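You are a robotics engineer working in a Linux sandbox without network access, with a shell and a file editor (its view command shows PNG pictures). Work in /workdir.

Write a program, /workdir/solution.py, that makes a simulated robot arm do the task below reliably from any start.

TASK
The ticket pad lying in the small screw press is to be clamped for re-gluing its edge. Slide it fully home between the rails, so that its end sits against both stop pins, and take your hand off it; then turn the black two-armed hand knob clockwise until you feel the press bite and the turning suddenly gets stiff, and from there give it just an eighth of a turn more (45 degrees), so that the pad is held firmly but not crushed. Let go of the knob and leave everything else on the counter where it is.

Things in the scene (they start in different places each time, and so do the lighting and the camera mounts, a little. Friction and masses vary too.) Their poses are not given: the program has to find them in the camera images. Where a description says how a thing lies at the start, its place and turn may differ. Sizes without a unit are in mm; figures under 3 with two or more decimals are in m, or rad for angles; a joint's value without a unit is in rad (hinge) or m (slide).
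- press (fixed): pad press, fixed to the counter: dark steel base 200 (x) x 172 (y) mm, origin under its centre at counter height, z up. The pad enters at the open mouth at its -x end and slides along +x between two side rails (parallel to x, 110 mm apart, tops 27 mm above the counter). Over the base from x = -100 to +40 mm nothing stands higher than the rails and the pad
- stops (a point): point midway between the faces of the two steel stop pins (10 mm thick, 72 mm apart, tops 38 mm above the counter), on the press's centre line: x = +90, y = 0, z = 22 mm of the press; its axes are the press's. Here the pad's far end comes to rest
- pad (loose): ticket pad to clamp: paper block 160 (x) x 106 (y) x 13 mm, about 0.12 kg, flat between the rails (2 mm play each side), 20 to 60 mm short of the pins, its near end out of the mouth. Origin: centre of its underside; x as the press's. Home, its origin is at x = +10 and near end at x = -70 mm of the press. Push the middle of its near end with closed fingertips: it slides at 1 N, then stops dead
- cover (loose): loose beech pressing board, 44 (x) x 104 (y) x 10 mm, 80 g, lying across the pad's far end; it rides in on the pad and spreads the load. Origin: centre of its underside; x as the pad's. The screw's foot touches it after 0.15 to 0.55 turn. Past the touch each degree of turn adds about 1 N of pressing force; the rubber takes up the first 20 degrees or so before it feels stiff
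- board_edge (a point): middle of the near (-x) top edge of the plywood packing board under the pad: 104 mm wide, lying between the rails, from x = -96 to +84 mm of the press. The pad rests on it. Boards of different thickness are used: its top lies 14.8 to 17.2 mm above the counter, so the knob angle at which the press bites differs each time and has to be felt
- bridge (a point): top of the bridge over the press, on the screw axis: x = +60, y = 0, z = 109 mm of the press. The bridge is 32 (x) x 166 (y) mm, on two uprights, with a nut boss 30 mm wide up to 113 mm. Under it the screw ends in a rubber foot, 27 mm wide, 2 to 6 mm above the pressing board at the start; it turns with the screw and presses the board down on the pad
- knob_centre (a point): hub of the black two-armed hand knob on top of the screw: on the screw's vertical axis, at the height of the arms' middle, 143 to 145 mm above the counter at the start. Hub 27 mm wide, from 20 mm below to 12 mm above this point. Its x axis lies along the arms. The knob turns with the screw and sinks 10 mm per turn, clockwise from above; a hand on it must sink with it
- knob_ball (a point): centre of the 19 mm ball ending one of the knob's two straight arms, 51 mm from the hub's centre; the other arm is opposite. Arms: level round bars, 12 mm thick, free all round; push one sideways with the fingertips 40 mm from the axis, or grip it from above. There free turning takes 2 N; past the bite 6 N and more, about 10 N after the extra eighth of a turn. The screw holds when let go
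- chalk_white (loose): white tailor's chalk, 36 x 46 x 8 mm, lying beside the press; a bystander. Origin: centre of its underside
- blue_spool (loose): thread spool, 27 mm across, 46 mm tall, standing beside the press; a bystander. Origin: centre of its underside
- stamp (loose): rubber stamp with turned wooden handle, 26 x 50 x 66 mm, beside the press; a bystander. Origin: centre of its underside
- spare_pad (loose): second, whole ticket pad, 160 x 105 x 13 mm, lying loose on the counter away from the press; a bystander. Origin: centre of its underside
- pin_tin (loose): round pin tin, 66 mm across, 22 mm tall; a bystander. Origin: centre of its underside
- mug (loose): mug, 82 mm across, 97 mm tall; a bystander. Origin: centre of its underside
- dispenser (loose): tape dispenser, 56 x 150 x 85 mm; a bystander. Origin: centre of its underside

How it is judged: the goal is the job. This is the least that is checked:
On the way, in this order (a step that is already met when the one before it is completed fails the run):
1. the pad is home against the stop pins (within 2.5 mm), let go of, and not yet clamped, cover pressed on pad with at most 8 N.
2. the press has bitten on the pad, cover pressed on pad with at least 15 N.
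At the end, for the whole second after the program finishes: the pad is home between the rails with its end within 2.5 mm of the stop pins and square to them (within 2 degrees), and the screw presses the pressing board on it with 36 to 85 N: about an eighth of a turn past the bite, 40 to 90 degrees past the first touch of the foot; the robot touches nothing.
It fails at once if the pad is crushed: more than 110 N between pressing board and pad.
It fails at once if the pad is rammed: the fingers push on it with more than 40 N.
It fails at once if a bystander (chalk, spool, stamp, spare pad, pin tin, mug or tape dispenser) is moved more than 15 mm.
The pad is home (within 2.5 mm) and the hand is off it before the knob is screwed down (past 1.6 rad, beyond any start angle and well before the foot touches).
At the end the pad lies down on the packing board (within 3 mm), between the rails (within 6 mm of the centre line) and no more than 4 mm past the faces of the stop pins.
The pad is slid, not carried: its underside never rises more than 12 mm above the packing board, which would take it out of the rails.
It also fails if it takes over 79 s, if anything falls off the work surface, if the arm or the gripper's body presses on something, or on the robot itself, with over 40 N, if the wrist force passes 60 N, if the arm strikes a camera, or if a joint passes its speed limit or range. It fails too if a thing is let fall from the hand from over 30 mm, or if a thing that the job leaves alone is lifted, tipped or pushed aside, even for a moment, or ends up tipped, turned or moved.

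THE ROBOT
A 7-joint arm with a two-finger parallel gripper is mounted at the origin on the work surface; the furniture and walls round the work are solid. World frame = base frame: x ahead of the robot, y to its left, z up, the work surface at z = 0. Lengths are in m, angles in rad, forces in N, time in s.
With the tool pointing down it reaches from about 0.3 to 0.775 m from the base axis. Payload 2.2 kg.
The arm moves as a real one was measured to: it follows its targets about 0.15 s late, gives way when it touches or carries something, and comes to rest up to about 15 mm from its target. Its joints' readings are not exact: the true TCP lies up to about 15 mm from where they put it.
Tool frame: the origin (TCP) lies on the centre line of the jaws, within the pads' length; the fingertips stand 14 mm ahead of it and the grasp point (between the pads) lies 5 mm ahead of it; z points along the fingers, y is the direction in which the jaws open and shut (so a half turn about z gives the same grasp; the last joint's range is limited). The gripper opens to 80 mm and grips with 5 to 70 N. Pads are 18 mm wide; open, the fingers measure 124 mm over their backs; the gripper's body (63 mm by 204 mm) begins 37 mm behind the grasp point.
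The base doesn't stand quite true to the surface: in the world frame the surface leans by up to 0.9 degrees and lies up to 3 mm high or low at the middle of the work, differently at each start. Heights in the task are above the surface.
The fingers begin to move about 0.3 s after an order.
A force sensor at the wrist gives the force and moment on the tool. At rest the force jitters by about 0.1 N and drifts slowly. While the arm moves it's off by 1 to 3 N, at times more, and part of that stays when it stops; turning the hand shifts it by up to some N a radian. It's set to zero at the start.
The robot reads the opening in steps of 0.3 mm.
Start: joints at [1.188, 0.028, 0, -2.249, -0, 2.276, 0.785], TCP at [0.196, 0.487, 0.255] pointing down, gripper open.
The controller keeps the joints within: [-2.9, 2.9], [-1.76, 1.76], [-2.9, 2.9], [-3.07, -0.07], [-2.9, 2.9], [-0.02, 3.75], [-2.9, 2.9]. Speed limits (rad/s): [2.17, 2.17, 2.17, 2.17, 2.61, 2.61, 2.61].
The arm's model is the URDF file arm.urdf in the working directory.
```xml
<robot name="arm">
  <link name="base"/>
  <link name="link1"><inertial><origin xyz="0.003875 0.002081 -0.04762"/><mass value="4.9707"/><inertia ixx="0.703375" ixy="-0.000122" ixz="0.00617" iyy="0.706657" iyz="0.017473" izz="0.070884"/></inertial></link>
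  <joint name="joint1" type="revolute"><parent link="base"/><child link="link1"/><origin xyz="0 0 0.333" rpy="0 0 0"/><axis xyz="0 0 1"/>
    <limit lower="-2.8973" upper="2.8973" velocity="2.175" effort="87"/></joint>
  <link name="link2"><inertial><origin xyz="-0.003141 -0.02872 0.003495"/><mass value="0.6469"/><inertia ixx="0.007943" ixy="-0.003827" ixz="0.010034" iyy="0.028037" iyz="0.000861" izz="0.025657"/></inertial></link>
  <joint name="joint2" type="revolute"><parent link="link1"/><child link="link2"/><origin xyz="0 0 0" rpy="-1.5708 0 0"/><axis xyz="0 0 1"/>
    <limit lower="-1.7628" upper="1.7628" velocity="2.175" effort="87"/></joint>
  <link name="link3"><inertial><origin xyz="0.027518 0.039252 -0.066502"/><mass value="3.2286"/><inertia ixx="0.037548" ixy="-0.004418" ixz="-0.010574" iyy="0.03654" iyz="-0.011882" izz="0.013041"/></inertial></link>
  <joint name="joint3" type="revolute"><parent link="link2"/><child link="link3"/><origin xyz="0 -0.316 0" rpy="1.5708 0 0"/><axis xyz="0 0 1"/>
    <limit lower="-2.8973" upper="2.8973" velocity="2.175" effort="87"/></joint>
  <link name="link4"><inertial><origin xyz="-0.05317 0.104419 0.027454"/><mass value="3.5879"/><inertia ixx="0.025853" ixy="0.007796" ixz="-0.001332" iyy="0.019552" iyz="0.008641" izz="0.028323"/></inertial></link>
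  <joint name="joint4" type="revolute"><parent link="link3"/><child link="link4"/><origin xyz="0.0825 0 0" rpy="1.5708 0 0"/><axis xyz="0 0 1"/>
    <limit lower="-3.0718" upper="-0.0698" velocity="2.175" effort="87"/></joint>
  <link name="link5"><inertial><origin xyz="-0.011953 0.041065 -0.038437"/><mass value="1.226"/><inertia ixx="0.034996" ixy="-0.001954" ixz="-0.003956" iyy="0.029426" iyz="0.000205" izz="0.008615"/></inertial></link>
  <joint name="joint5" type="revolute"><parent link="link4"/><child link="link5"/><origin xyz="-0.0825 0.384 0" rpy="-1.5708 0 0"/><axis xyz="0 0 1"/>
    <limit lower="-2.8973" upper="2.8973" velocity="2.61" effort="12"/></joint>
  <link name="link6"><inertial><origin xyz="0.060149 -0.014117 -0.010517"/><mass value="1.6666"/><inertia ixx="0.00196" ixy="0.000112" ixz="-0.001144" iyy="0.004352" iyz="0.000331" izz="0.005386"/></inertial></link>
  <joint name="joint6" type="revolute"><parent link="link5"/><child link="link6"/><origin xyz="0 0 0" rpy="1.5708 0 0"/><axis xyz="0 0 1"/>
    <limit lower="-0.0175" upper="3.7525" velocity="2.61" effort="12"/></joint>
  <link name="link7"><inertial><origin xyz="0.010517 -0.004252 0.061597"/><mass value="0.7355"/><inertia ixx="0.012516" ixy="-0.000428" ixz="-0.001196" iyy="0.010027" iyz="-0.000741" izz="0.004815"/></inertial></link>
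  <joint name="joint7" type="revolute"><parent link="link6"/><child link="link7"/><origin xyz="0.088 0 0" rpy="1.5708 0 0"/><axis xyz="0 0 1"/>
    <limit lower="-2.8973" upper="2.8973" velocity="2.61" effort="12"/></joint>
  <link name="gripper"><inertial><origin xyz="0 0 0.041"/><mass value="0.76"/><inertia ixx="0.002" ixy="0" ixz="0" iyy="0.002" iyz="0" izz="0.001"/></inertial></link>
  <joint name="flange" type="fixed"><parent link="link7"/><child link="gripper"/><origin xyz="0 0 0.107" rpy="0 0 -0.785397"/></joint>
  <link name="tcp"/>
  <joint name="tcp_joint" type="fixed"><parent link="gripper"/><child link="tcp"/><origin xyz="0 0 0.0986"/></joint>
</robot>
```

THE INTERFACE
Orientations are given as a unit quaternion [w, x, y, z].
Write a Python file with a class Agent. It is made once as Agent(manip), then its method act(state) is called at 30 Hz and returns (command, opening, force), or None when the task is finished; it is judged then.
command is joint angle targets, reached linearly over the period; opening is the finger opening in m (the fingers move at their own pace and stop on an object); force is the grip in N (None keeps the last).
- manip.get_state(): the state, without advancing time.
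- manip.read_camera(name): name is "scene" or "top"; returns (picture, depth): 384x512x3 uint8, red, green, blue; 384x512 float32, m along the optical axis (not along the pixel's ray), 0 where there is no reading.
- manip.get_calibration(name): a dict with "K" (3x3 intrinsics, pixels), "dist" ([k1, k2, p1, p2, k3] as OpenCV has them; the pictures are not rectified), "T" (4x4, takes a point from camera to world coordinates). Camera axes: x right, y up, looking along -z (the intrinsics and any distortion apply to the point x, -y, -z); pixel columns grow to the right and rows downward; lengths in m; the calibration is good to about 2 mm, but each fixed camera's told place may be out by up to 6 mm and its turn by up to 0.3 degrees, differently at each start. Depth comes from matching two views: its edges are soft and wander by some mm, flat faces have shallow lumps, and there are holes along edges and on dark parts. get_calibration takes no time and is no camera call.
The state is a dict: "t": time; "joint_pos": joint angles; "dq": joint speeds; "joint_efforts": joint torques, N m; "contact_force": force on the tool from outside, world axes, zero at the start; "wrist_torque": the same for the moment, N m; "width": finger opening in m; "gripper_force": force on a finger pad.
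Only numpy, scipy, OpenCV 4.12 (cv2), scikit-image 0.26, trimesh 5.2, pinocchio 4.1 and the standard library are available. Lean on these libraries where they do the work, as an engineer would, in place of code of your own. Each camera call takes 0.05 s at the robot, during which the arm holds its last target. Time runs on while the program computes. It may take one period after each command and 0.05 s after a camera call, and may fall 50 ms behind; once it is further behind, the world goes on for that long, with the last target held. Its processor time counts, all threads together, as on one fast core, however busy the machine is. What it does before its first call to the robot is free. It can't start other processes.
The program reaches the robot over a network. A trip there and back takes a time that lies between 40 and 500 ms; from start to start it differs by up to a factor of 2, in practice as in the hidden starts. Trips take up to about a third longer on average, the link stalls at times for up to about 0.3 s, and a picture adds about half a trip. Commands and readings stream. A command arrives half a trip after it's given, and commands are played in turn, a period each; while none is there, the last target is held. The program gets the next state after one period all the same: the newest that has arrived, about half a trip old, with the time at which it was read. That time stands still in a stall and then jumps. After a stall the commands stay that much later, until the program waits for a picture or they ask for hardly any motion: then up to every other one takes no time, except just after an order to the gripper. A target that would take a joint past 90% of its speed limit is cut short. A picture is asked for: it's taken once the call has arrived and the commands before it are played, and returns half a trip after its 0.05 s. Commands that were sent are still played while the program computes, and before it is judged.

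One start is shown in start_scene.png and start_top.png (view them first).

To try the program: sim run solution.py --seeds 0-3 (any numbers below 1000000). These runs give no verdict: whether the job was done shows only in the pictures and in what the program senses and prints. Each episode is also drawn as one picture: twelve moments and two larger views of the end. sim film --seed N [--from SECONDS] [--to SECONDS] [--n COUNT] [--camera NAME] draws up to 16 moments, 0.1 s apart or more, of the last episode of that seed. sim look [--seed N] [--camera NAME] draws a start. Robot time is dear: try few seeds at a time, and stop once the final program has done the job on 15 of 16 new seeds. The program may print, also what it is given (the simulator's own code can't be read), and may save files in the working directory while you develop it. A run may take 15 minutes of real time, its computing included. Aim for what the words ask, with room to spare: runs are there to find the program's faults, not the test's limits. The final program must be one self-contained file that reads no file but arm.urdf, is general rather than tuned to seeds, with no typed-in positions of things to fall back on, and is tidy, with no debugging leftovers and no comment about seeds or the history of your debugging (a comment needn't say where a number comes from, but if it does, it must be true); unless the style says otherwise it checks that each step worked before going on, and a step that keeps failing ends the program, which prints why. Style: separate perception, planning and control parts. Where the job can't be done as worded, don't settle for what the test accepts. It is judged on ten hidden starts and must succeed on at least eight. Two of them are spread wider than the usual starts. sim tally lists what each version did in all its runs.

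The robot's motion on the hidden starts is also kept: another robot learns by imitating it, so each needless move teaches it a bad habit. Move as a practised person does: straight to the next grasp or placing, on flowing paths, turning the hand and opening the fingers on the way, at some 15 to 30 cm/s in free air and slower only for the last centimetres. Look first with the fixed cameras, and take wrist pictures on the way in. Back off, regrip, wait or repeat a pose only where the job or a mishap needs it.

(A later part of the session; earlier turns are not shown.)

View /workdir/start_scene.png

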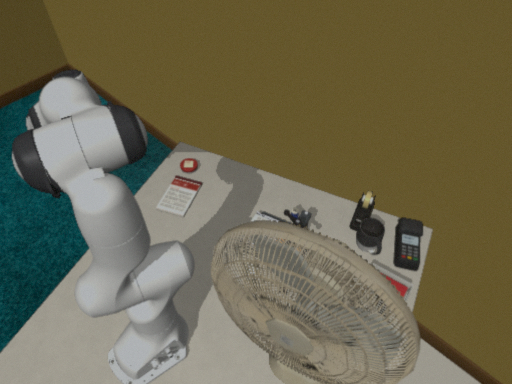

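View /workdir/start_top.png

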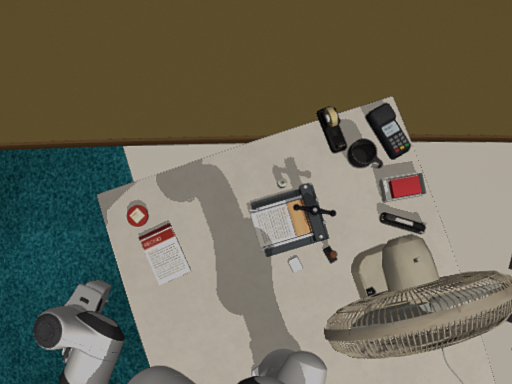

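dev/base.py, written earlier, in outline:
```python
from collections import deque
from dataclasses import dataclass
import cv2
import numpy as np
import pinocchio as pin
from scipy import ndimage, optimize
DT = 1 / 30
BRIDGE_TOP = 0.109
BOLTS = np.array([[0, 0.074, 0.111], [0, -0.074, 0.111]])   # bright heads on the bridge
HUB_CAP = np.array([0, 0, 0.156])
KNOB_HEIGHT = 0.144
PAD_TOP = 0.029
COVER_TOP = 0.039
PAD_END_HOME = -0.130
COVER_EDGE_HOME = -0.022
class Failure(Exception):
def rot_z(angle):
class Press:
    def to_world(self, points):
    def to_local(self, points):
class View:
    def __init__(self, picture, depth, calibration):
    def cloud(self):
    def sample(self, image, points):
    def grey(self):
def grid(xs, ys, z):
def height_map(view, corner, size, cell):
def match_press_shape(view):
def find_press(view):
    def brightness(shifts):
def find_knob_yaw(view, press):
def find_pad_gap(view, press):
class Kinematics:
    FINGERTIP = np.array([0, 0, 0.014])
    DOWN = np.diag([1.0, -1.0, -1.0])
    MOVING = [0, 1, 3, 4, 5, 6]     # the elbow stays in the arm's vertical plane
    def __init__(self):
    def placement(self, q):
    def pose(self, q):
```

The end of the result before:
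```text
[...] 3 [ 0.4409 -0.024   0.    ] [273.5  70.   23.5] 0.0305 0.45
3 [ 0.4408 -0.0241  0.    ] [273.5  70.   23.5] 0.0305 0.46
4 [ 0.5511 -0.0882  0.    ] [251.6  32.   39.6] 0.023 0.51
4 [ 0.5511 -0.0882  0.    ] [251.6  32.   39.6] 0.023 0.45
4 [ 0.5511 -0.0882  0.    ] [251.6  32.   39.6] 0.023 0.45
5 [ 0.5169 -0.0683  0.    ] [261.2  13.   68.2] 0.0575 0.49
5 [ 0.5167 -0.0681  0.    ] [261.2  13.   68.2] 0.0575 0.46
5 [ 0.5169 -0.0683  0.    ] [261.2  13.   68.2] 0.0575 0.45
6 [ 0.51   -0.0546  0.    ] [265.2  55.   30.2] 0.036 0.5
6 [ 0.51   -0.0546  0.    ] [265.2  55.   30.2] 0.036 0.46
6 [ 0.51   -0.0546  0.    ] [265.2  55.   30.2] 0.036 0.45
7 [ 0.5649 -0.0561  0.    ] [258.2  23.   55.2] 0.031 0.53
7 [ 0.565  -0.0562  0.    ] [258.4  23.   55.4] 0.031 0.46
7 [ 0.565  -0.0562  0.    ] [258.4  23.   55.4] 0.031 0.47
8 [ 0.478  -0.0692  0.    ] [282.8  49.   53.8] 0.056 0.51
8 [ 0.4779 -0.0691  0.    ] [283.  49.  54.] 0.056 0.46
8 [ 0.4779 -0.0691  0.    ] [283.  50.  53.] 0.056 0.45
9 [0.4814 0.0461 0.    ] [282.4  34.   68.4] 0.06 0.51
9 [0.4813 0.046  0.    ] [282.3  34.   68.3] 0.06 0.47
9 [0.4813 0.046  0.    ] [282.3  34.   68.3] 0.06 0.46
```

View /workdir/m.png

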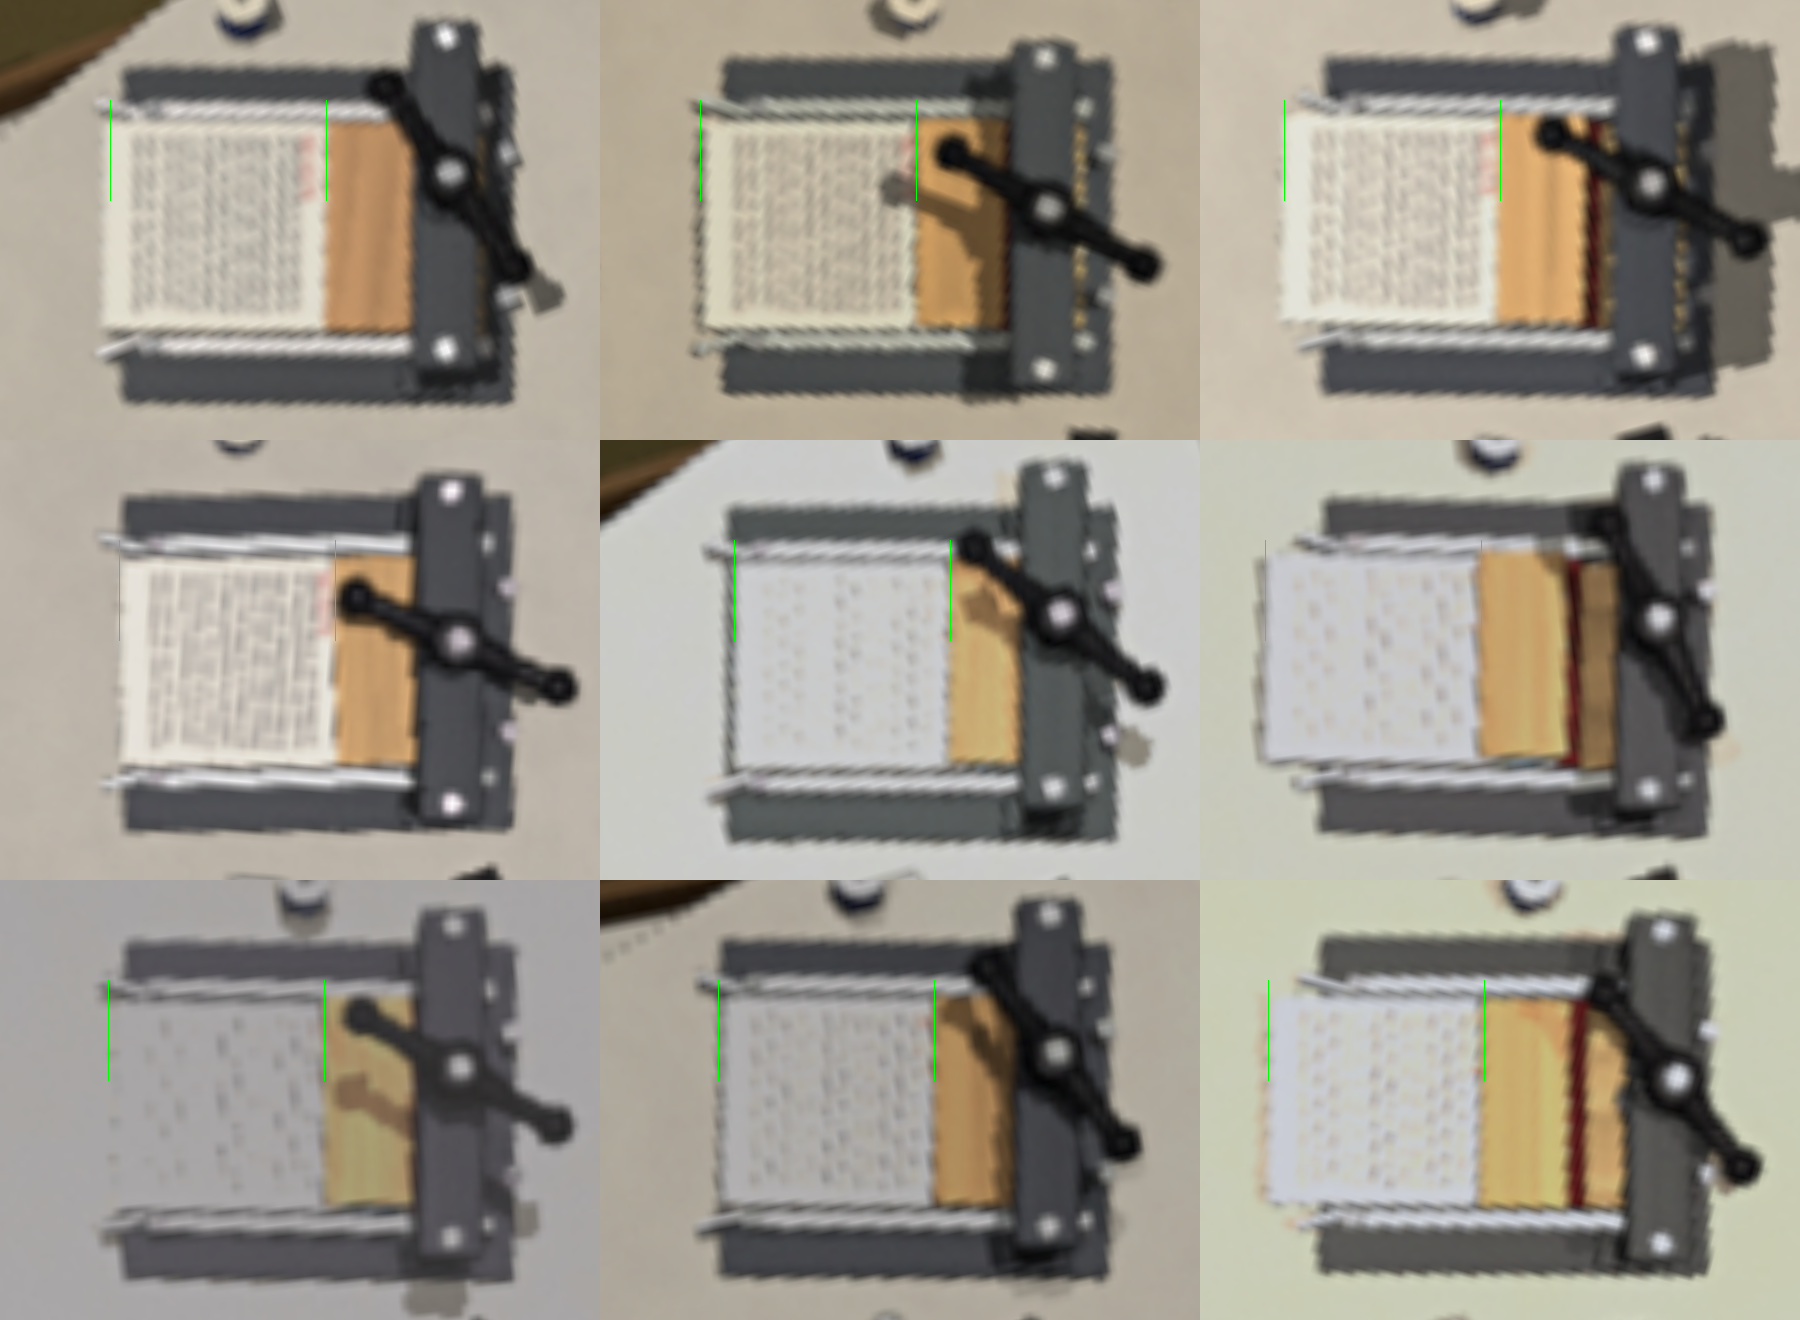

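```bash
cd /workdir; cat > dev/probe_tail.py <<'E'

import pickle
class Agent:
    def __init__(s,m):
        s.m=m; s.kin=Kinematics(); s.gen=s.run(); s.log=[]; s.open=0.0; s.tag=''; s.pics=[]
    def act(s,st):
        s.st=st
        try: next(s.gen)
        except StopIteration:
            pickle.dump(dict(log=s.log,pics=s.pics,press=(s.p.origin,s.p.yaw)),open('/workdir/data/p_%d.pkl'%(s.p.origin[0]*1000),'wb')); print(s.p); return None
        s.q=s.kin.joints(s.c,s.q)
        s.log.append(dict(st,cmd=s.c.copy(),qc=s.q.copy(),pose=s.kin.pose(st['joint_pos']),tag=s.tag))
        return s.q,s.open,40.
    def go(s,g,T):
        a=s.c.copy(); n=int(T*30)
        for i in range(1,n+1):
            u=i/n; s.c=a+(g-a)*(10*u**3-15*u**4+6*u**5); yield
    def wait(s,T):
        for _ in range(int(T*30)): yield
    def pic(s):
        s.pics.append((len(s.log),{n:(*s.m.read_camera(n),s.m.get_calibration(n)) for n in ('top','scene')}))
    def run(s):
        s.q=s.st['joint_pos'].copy(); s.c=s.kin.pose(s.q)
        v=View(*s.m.read_camera('top'),s.m.get_calibration('top'))
        s.p=p=find_press(v); a=find_knob_yaw(v,p); g=find_pad_gap(v,p)
        yaw=p.yaw-np.pi; ex=rot_z(p.yaw)[:,0]
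        s.tag='go'; yield from s.go(np.r_[p.to_world([PAD_END_HOME-g-.035,0,.05]),yaw],2.5)
        yield from s.wait(1); s.tag='down'; f0=s.st['contact_force'].copy()
        while (s.st['contact_force']-f0)[2]<7 and s.c[2]>-.04:
            s.c[2]-=.02*DT; yield
        z0=s.kin.pose(s.st['joint_pos'])[2]; s.tag='hold'
        yield from s.wait(.7); s.tag='up'
        G=s.c.copy(); G[2]=z0+.022
        yield from s.go(G,.8); yield from s.wait(.6)
        for i in range(30):
            s.c[2]+=.06*(z0+.022-s.kin.pose(s.st['joint_pos'])[2]); yield
        s.pic(); s.tag='push'; f0=s.st['contact_force'].copy(); n=0
        while (s.st['contact_force']-f0)@ex>-8 and n<150:
            s.c[:3]+=ex*.025*DT; n+=1; yield
        s.tag='hold2'; yield from s.wait(.7)
        x=p.to_local(s.kin.pose(s.st['joint_pos'])[:3])[0]; print('stop at',x,'z0',z0)
        dx=x+.009-PAD_END_HOME
        s.tag='away'; yield from s.go(s.c+np.r_[-ex*.03,0],.6)
        yield from s.go(s.c+[0,0,.17,0],1.2); s.open=.064
        y0=min(a+np.radians(145),3.6)
        yield from s.go(np.r_[p.to_world([dx,0,z0+.185]),y0],1.5)
        yield from s.wait(.8); s.pic(); s.tag='air'
        for i in range(120):
            s.c[3]-=.9*DT*min(1,(i+1)/8,(120-i)/8); yield
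        yield from s.wait(.6); s.pic(); s.tag='back'
        G=s.c.copy(); G[3]=y0
        yield from s.go(G,3); yield from s.wait(.4)
        s.tag='desc'; yield from s.go(s.c-[0,0,.055,0],1.5); yield from s.wait(.6); s.pic()
        s.tag='turn'; t0=s.st['wrist_torque'][2]
        while s.c[3]>p.yaw-np.radians(360+225-115+0)+0 and abs(s.st['wrist_torque'][2]-t0)<.55:
            s.c[3]-=.6*DT; s.c[2]-=.6*DT*.01/6.28; yield
        s.tag='end'; yield from s.wait(1); s.pic()
        yield from s.go(s.c+[0,0,0,.2],.6); yield from s.wait(.5)
        yield from s.go(s.c+[0,0,.06,0],.8); yield from s.wait(.4)
E
sed -i 's/p.yaw-np.radians(360+225-115+0)+0/p.yaw-np.radians(180+280-115)/' dev/probe_tail.py
cat dev/base.py dev/probe_tail.py > dev/probe.py; sim run dev/probe.py --seeds 0-1; ls data pics
```

```text
seed 0: ran (40.59 s, 0.15 s of it while the program computed)
  peaks (forces smoothed over 0.04 s; joint_speed as a share of its limit): {'wrist_N': 10.7, 'joint_speed': 0.85}
  printed:
    stop at -0.13843346012289434 z0 0.009858313127975443
    Press(origin=array([ 0.56707776, -0.06426617,  0.        ]), yaw=np.float64(4.344632761162154))
seed 1: ran (40.47 s, 0.17 s of it while the program computed)
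  peaks (forces smoothed over 0.04 s; joint_speed as a share of its limit): {'wrist_N': 20.32, 'joint_speed': 0.89}
  printed:
    stop at -0.13101213790249536 z0 0.0058709436879295085
    Press(origin=array([0.43439961, 0.06708734, 0.        ]), yaw=np.float64(5.056715126443756))
seed 0 drawn, picture: /workdir/pics/film_12_0.png
seed 1 drawn, picture: /workdir/pics/film_12_1.png
2 run
data:
p_434.pkl
p_567.pkl
s0.pkl
s1.pkl
s2.pkl
s3.pkl
s4.pkl
s5.pkl
s6.pkl
s7.pkl
s8.pkl
s9.pkl

pics:
film_12_0.png
film_12_1.png
look_1.png
look_10.png
look_11.png
look_12.png
look_13.png
look_2.png
look_3.png
look_4.png
look_5.png
look_6.png
look_7.png
look_8.png
look_9.png
```

```bash
cd /workdir; python -c "import matplotlib" ; cat > dev/plot.py <<'E'
import pickle,sys,numpy as np,cv2
def panel(t,Y,title,tags=None,W=1800,H=210):
    im=np.full((H,W,3),255,np.uint8); Y=np.atleast_2d(np.array(Y)); lo,hi=np.nanmin(Y),np.nanmax(Y); hi+=1e-9
    X=(60+(t-t.min())/(np.ptp(t))*(W-70)).astype(int); f=lambda y:(H-12-(y-lo)/(hi-lo)*(H-28))
    st=10**np.floor(np.log10((hi-lo)/3)); st*= 1 if (hi-lo)/st<9 else 2 if (hi-lo)/st<18 else 5
    for v in np.arange(np.ceil(lo/st)*st,hi,st):
        cv2.line(im,(60,int(f(v))),(W,int(f(v))),(220,)*3); cv2.putText(im,'%.3g'%round(v,6),(2,int(f(v))+4),0,.4,(0,0,0))
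    if tags is not None:
        for i in range(len(t)):
            if i==0 or tags[i]!=tags[i-1]: cv2.line(im,(X[i],0),(X[i],H),(180,)*3); cv2.putText(im,'%s %.1f'%(tags[i],t[i]),(X[i],H-2),0,.35,(0,0,0))
    for y,c in zip(Y,[(0,0,220),(0,160,0),(220,0,0),(0,0,0),(200,0,200),(0,160,200),(160,160,0)]):
        cv2.polylines(im,[np.c_[X,f(y)].astype(np.int32)],False,c,1,cv2.LINE_AA)
    cv2.putText(im,title,(70,12),0,.5,(0,0,0)); return im
if __name__=='__main__':
    d=pickle.load(open(sys.argv[1],'rb')); L=d['log']; A=lambda k:np.array([l[k] for l in L]); tg=A('tag'); t=np.arange(len(L))/30
    e=(A('pose')-A('cmd'))
    cv2.imwrite(sys.argv[2],np.vstack([panel(t,A('contact_force').T,'F',tg),panel(t,A('wrist_torque').T,'T',tg),panel(t,[A('wrist_torque')[:,2],-A('joint_efforts')[:,6]],'Tz,-eff7',tg),panel(t,np.clip(e[:,:3].T*1e3,-25,25),'pose-cmd',tg),panel(t,np.clip(np.degrees(e[:,3]),-25,25),'yaw err',tg),panel(t,[A('t')-t],'t',tg)]))
E
python dev/plot.py data/p_567.pkl m.png; python dev/plot.py data/p_434.pkl m2.png
```

View /workdir/m.png

View /workdir/m2.png

View /workdir/pics/film_12_0.png

```text
Traceback (most recent call last):
  File "<string>", line 1, in <module>
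    import matplotlib
ModuleNotFoundError: No module named 'matplotlib'
```

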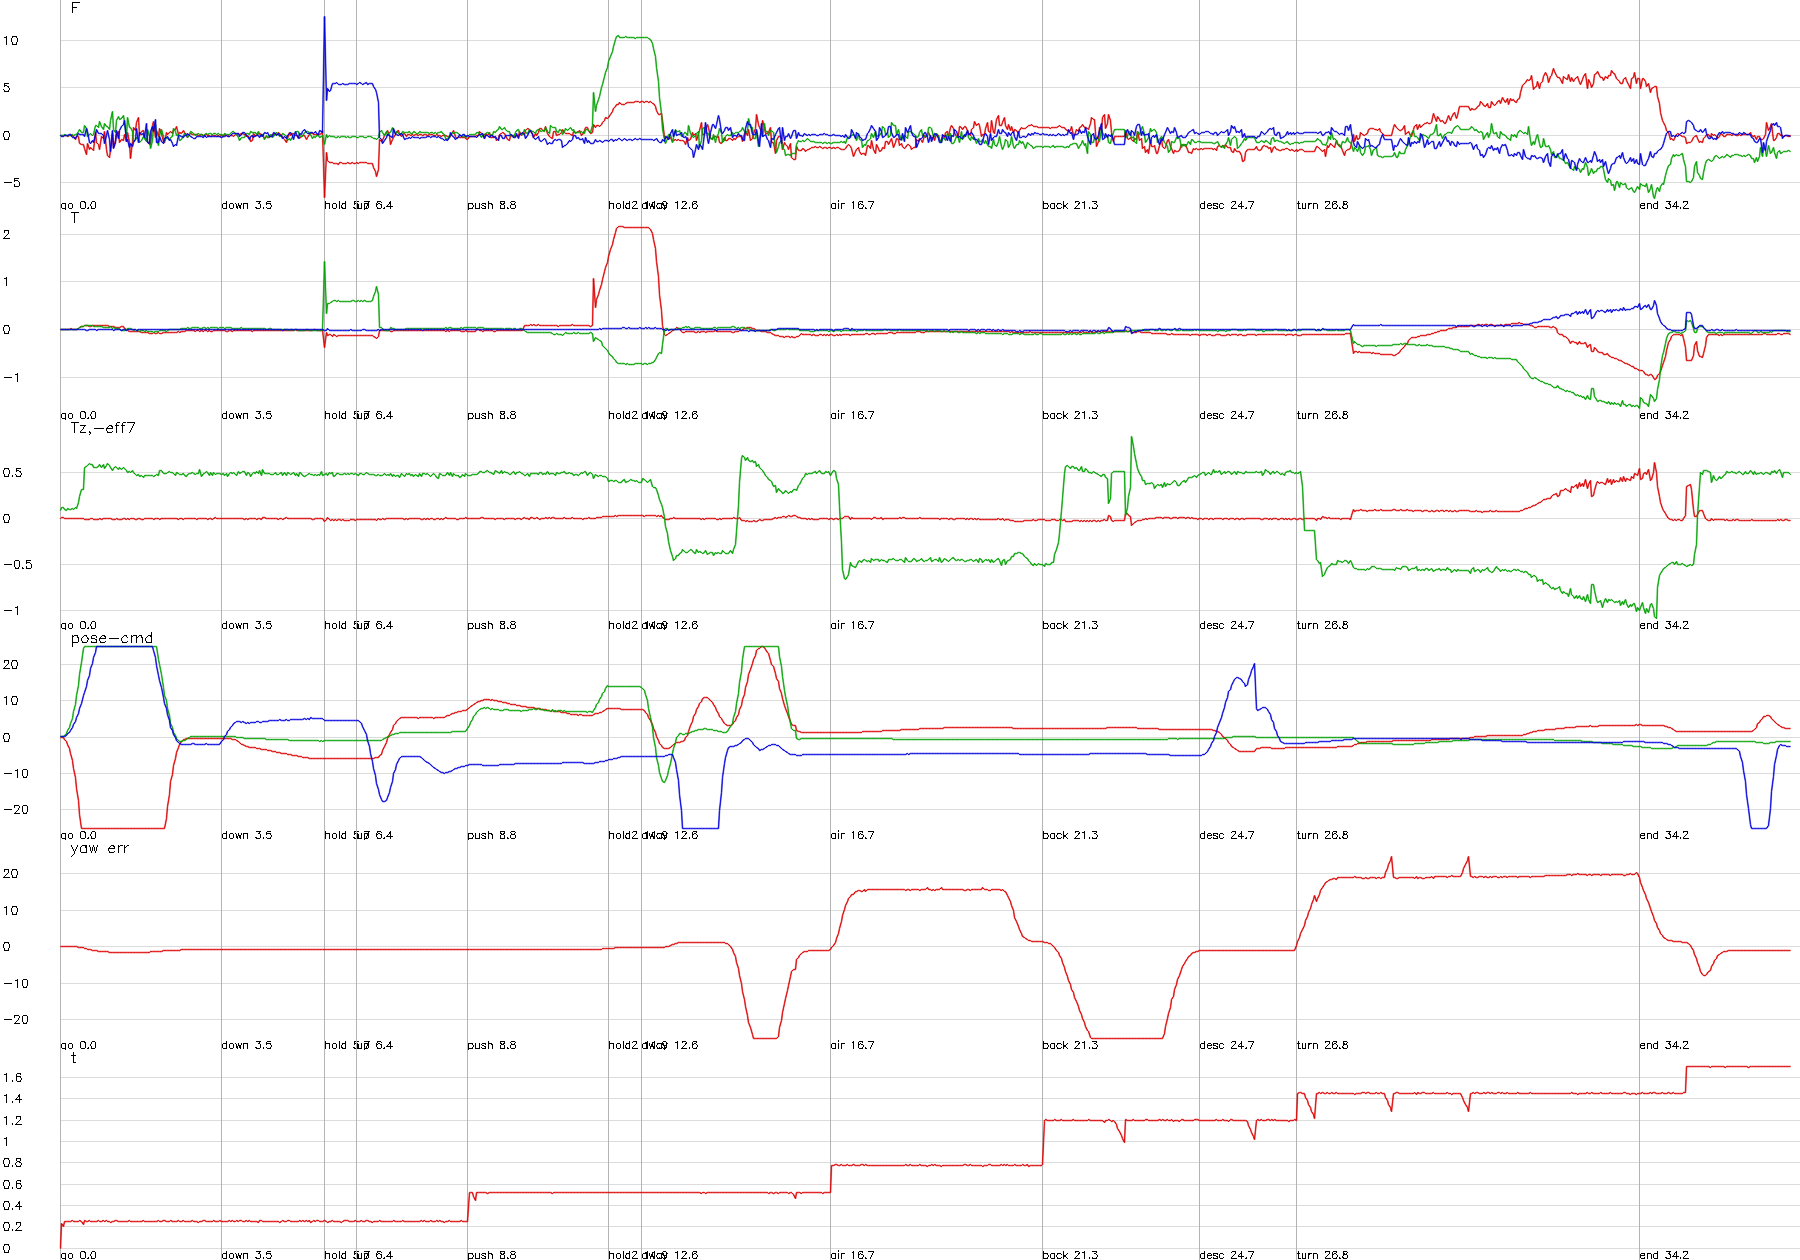

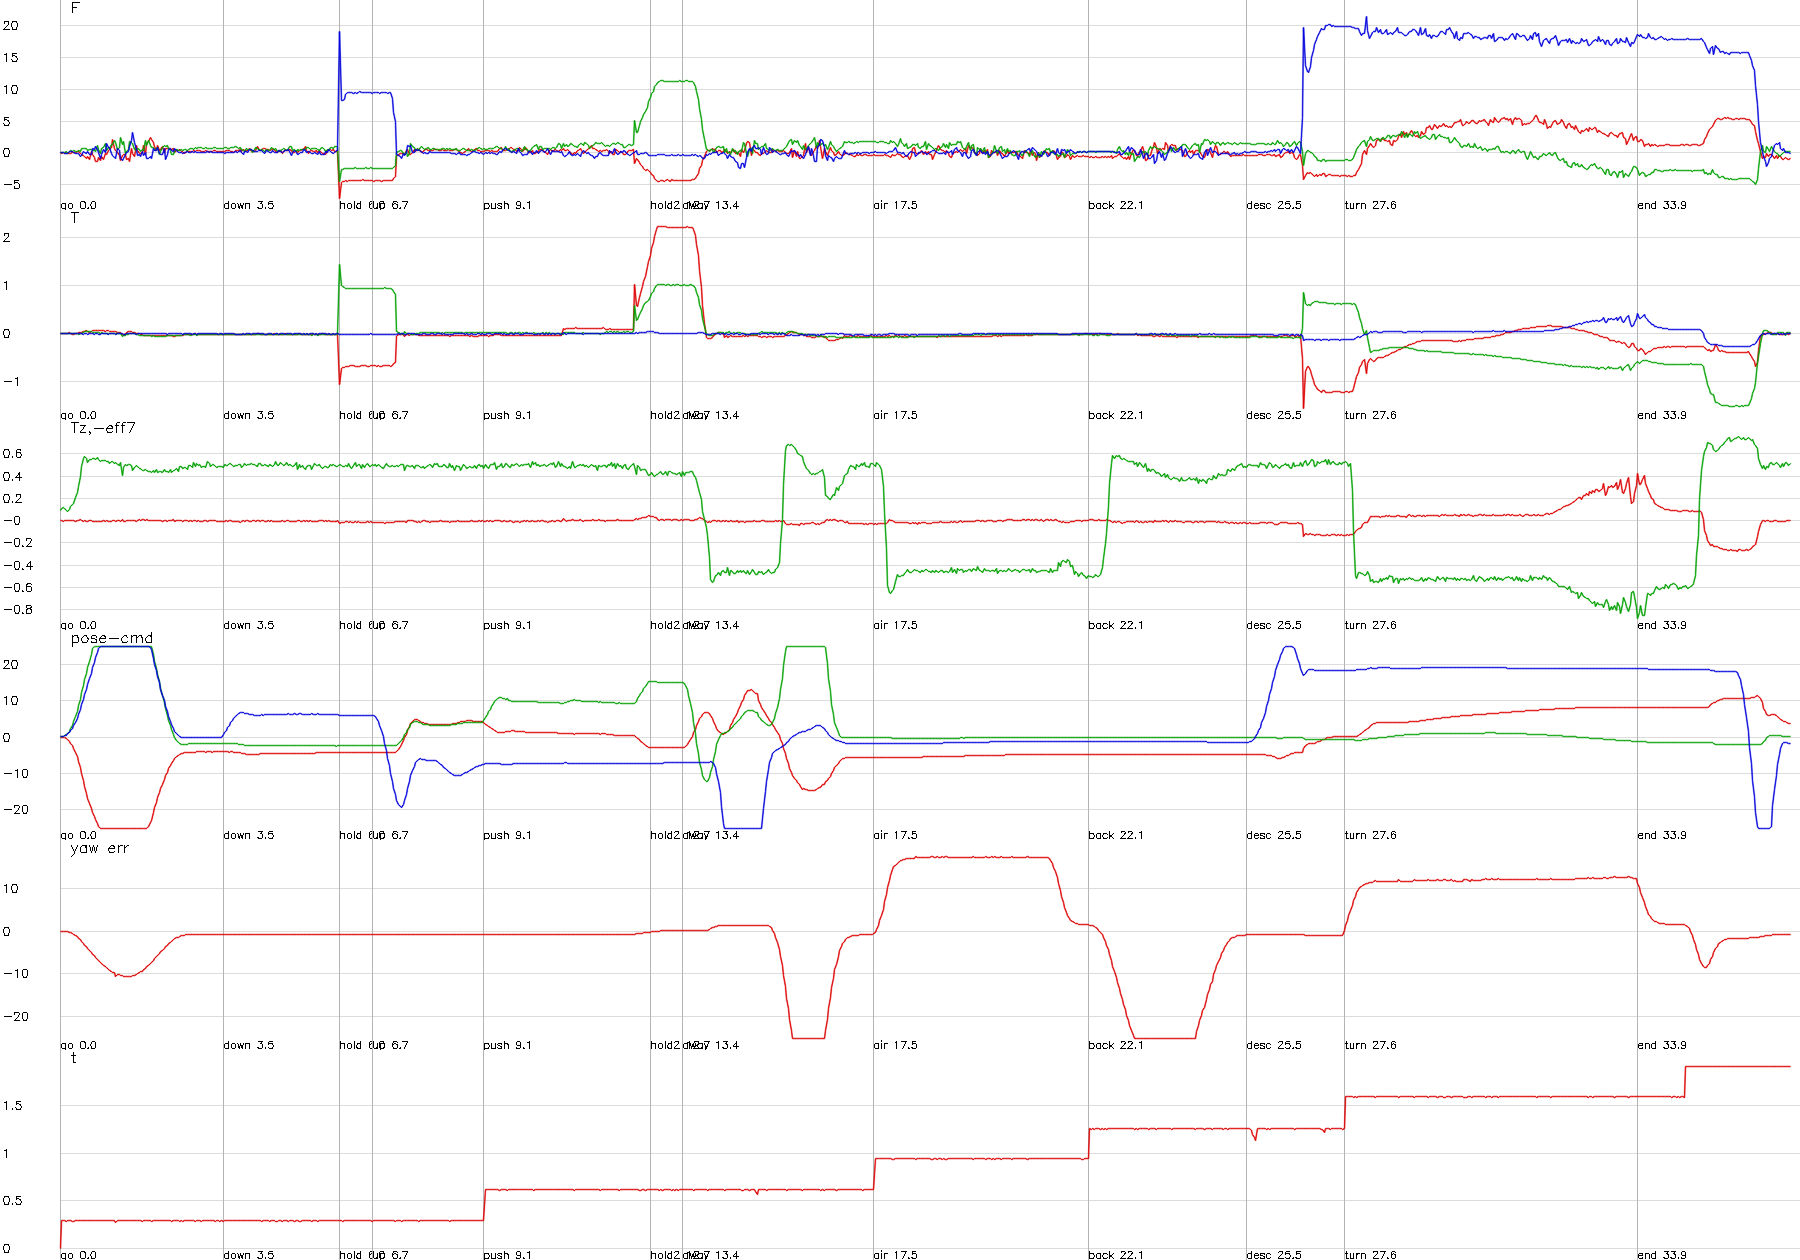

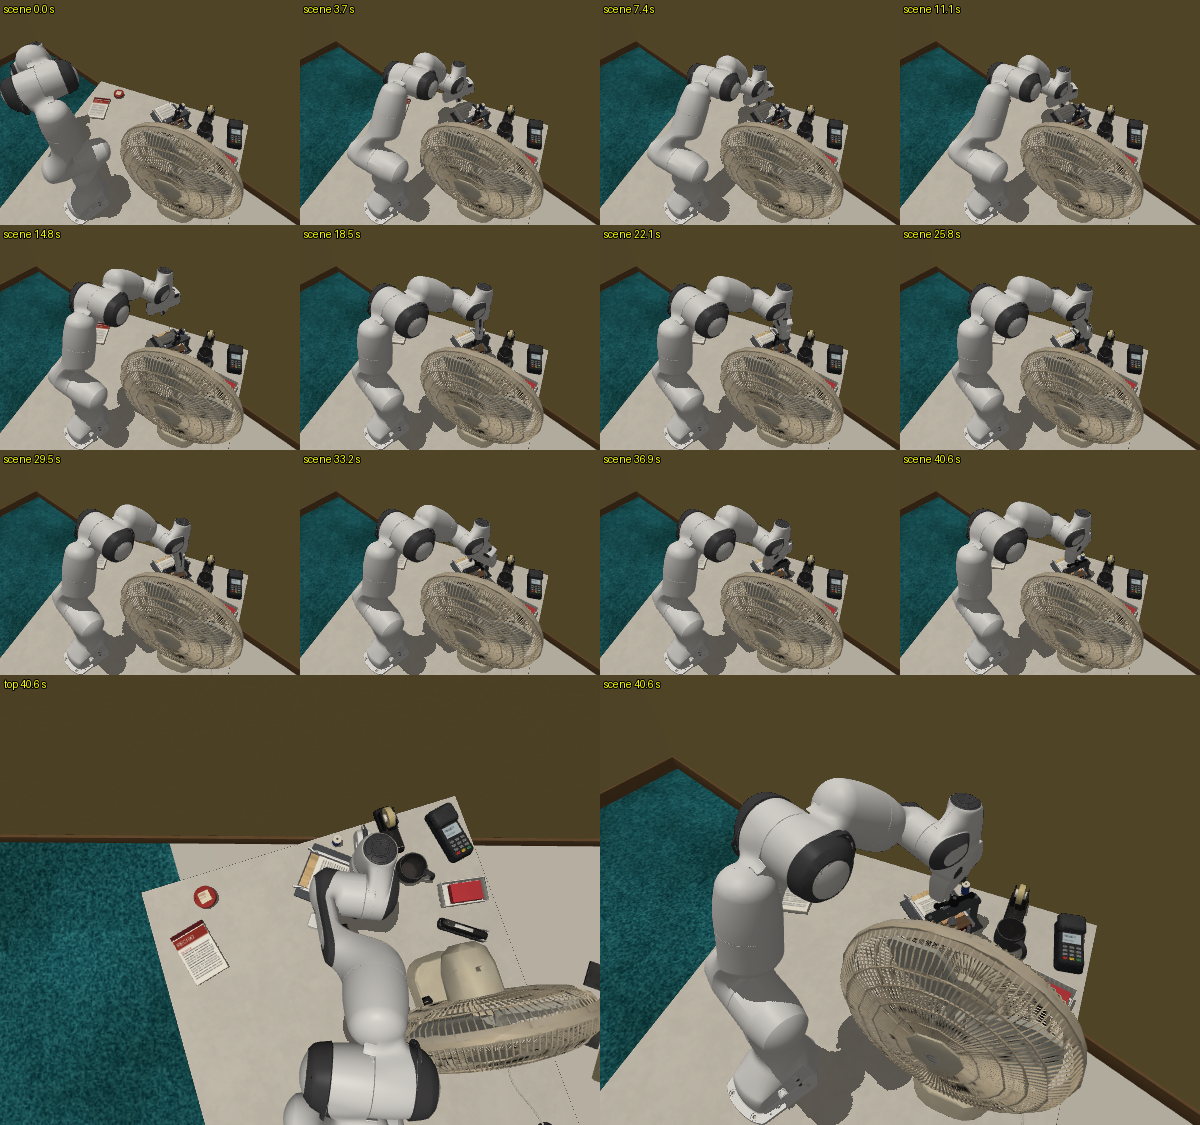

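```bash
cd /workdir; cat > dev/v2.py <<'E'
import sys; sys.path.insert(0,'dev')
from base import *
import pickle
rows=[]
for f in sys.argv[1:]:
    d=pickle.load(open(f,'rb'))
    for cam in ('top','scene'):
      r=[]
      for i,P in d['pics']:
        v=View(*P[cam]); pose=d['log'][min(i,len(d['log'])-1)]['pose']
        pts=np.array([pose[:3]+[0,0,.06],pose[:3]]); 
        loc=(pts-v.T[:3,3])@v.T[:3,:3]*[1,-1,-1]; uv=cv2.projectPoints(loc,np.zeros(3),np.zeros(3),v.K,v.dist)[0][:,0]
        u0,v0=(uv[0]-[60,62]).astype(int)
        im=cv2.resize(P[cam][0][v0:v0+120,u0:u0+120,::-1],None,fx=3.3,fy=3.3,interpolation=cv2.INTER_CUBIC)
        cv2.circle(im,tuple(((uv[1]-[u0,v0]+.5)*3.3).astype(int)),2,(0,0,255))
        r.append(im)
      rows.append(np.hstack(r))
cv2.imwrite('m.png',np.vstack(rows))
E
python dev/v2.py data/p_567.pkl data/p_434.pkl
```

View /workdir/m.png

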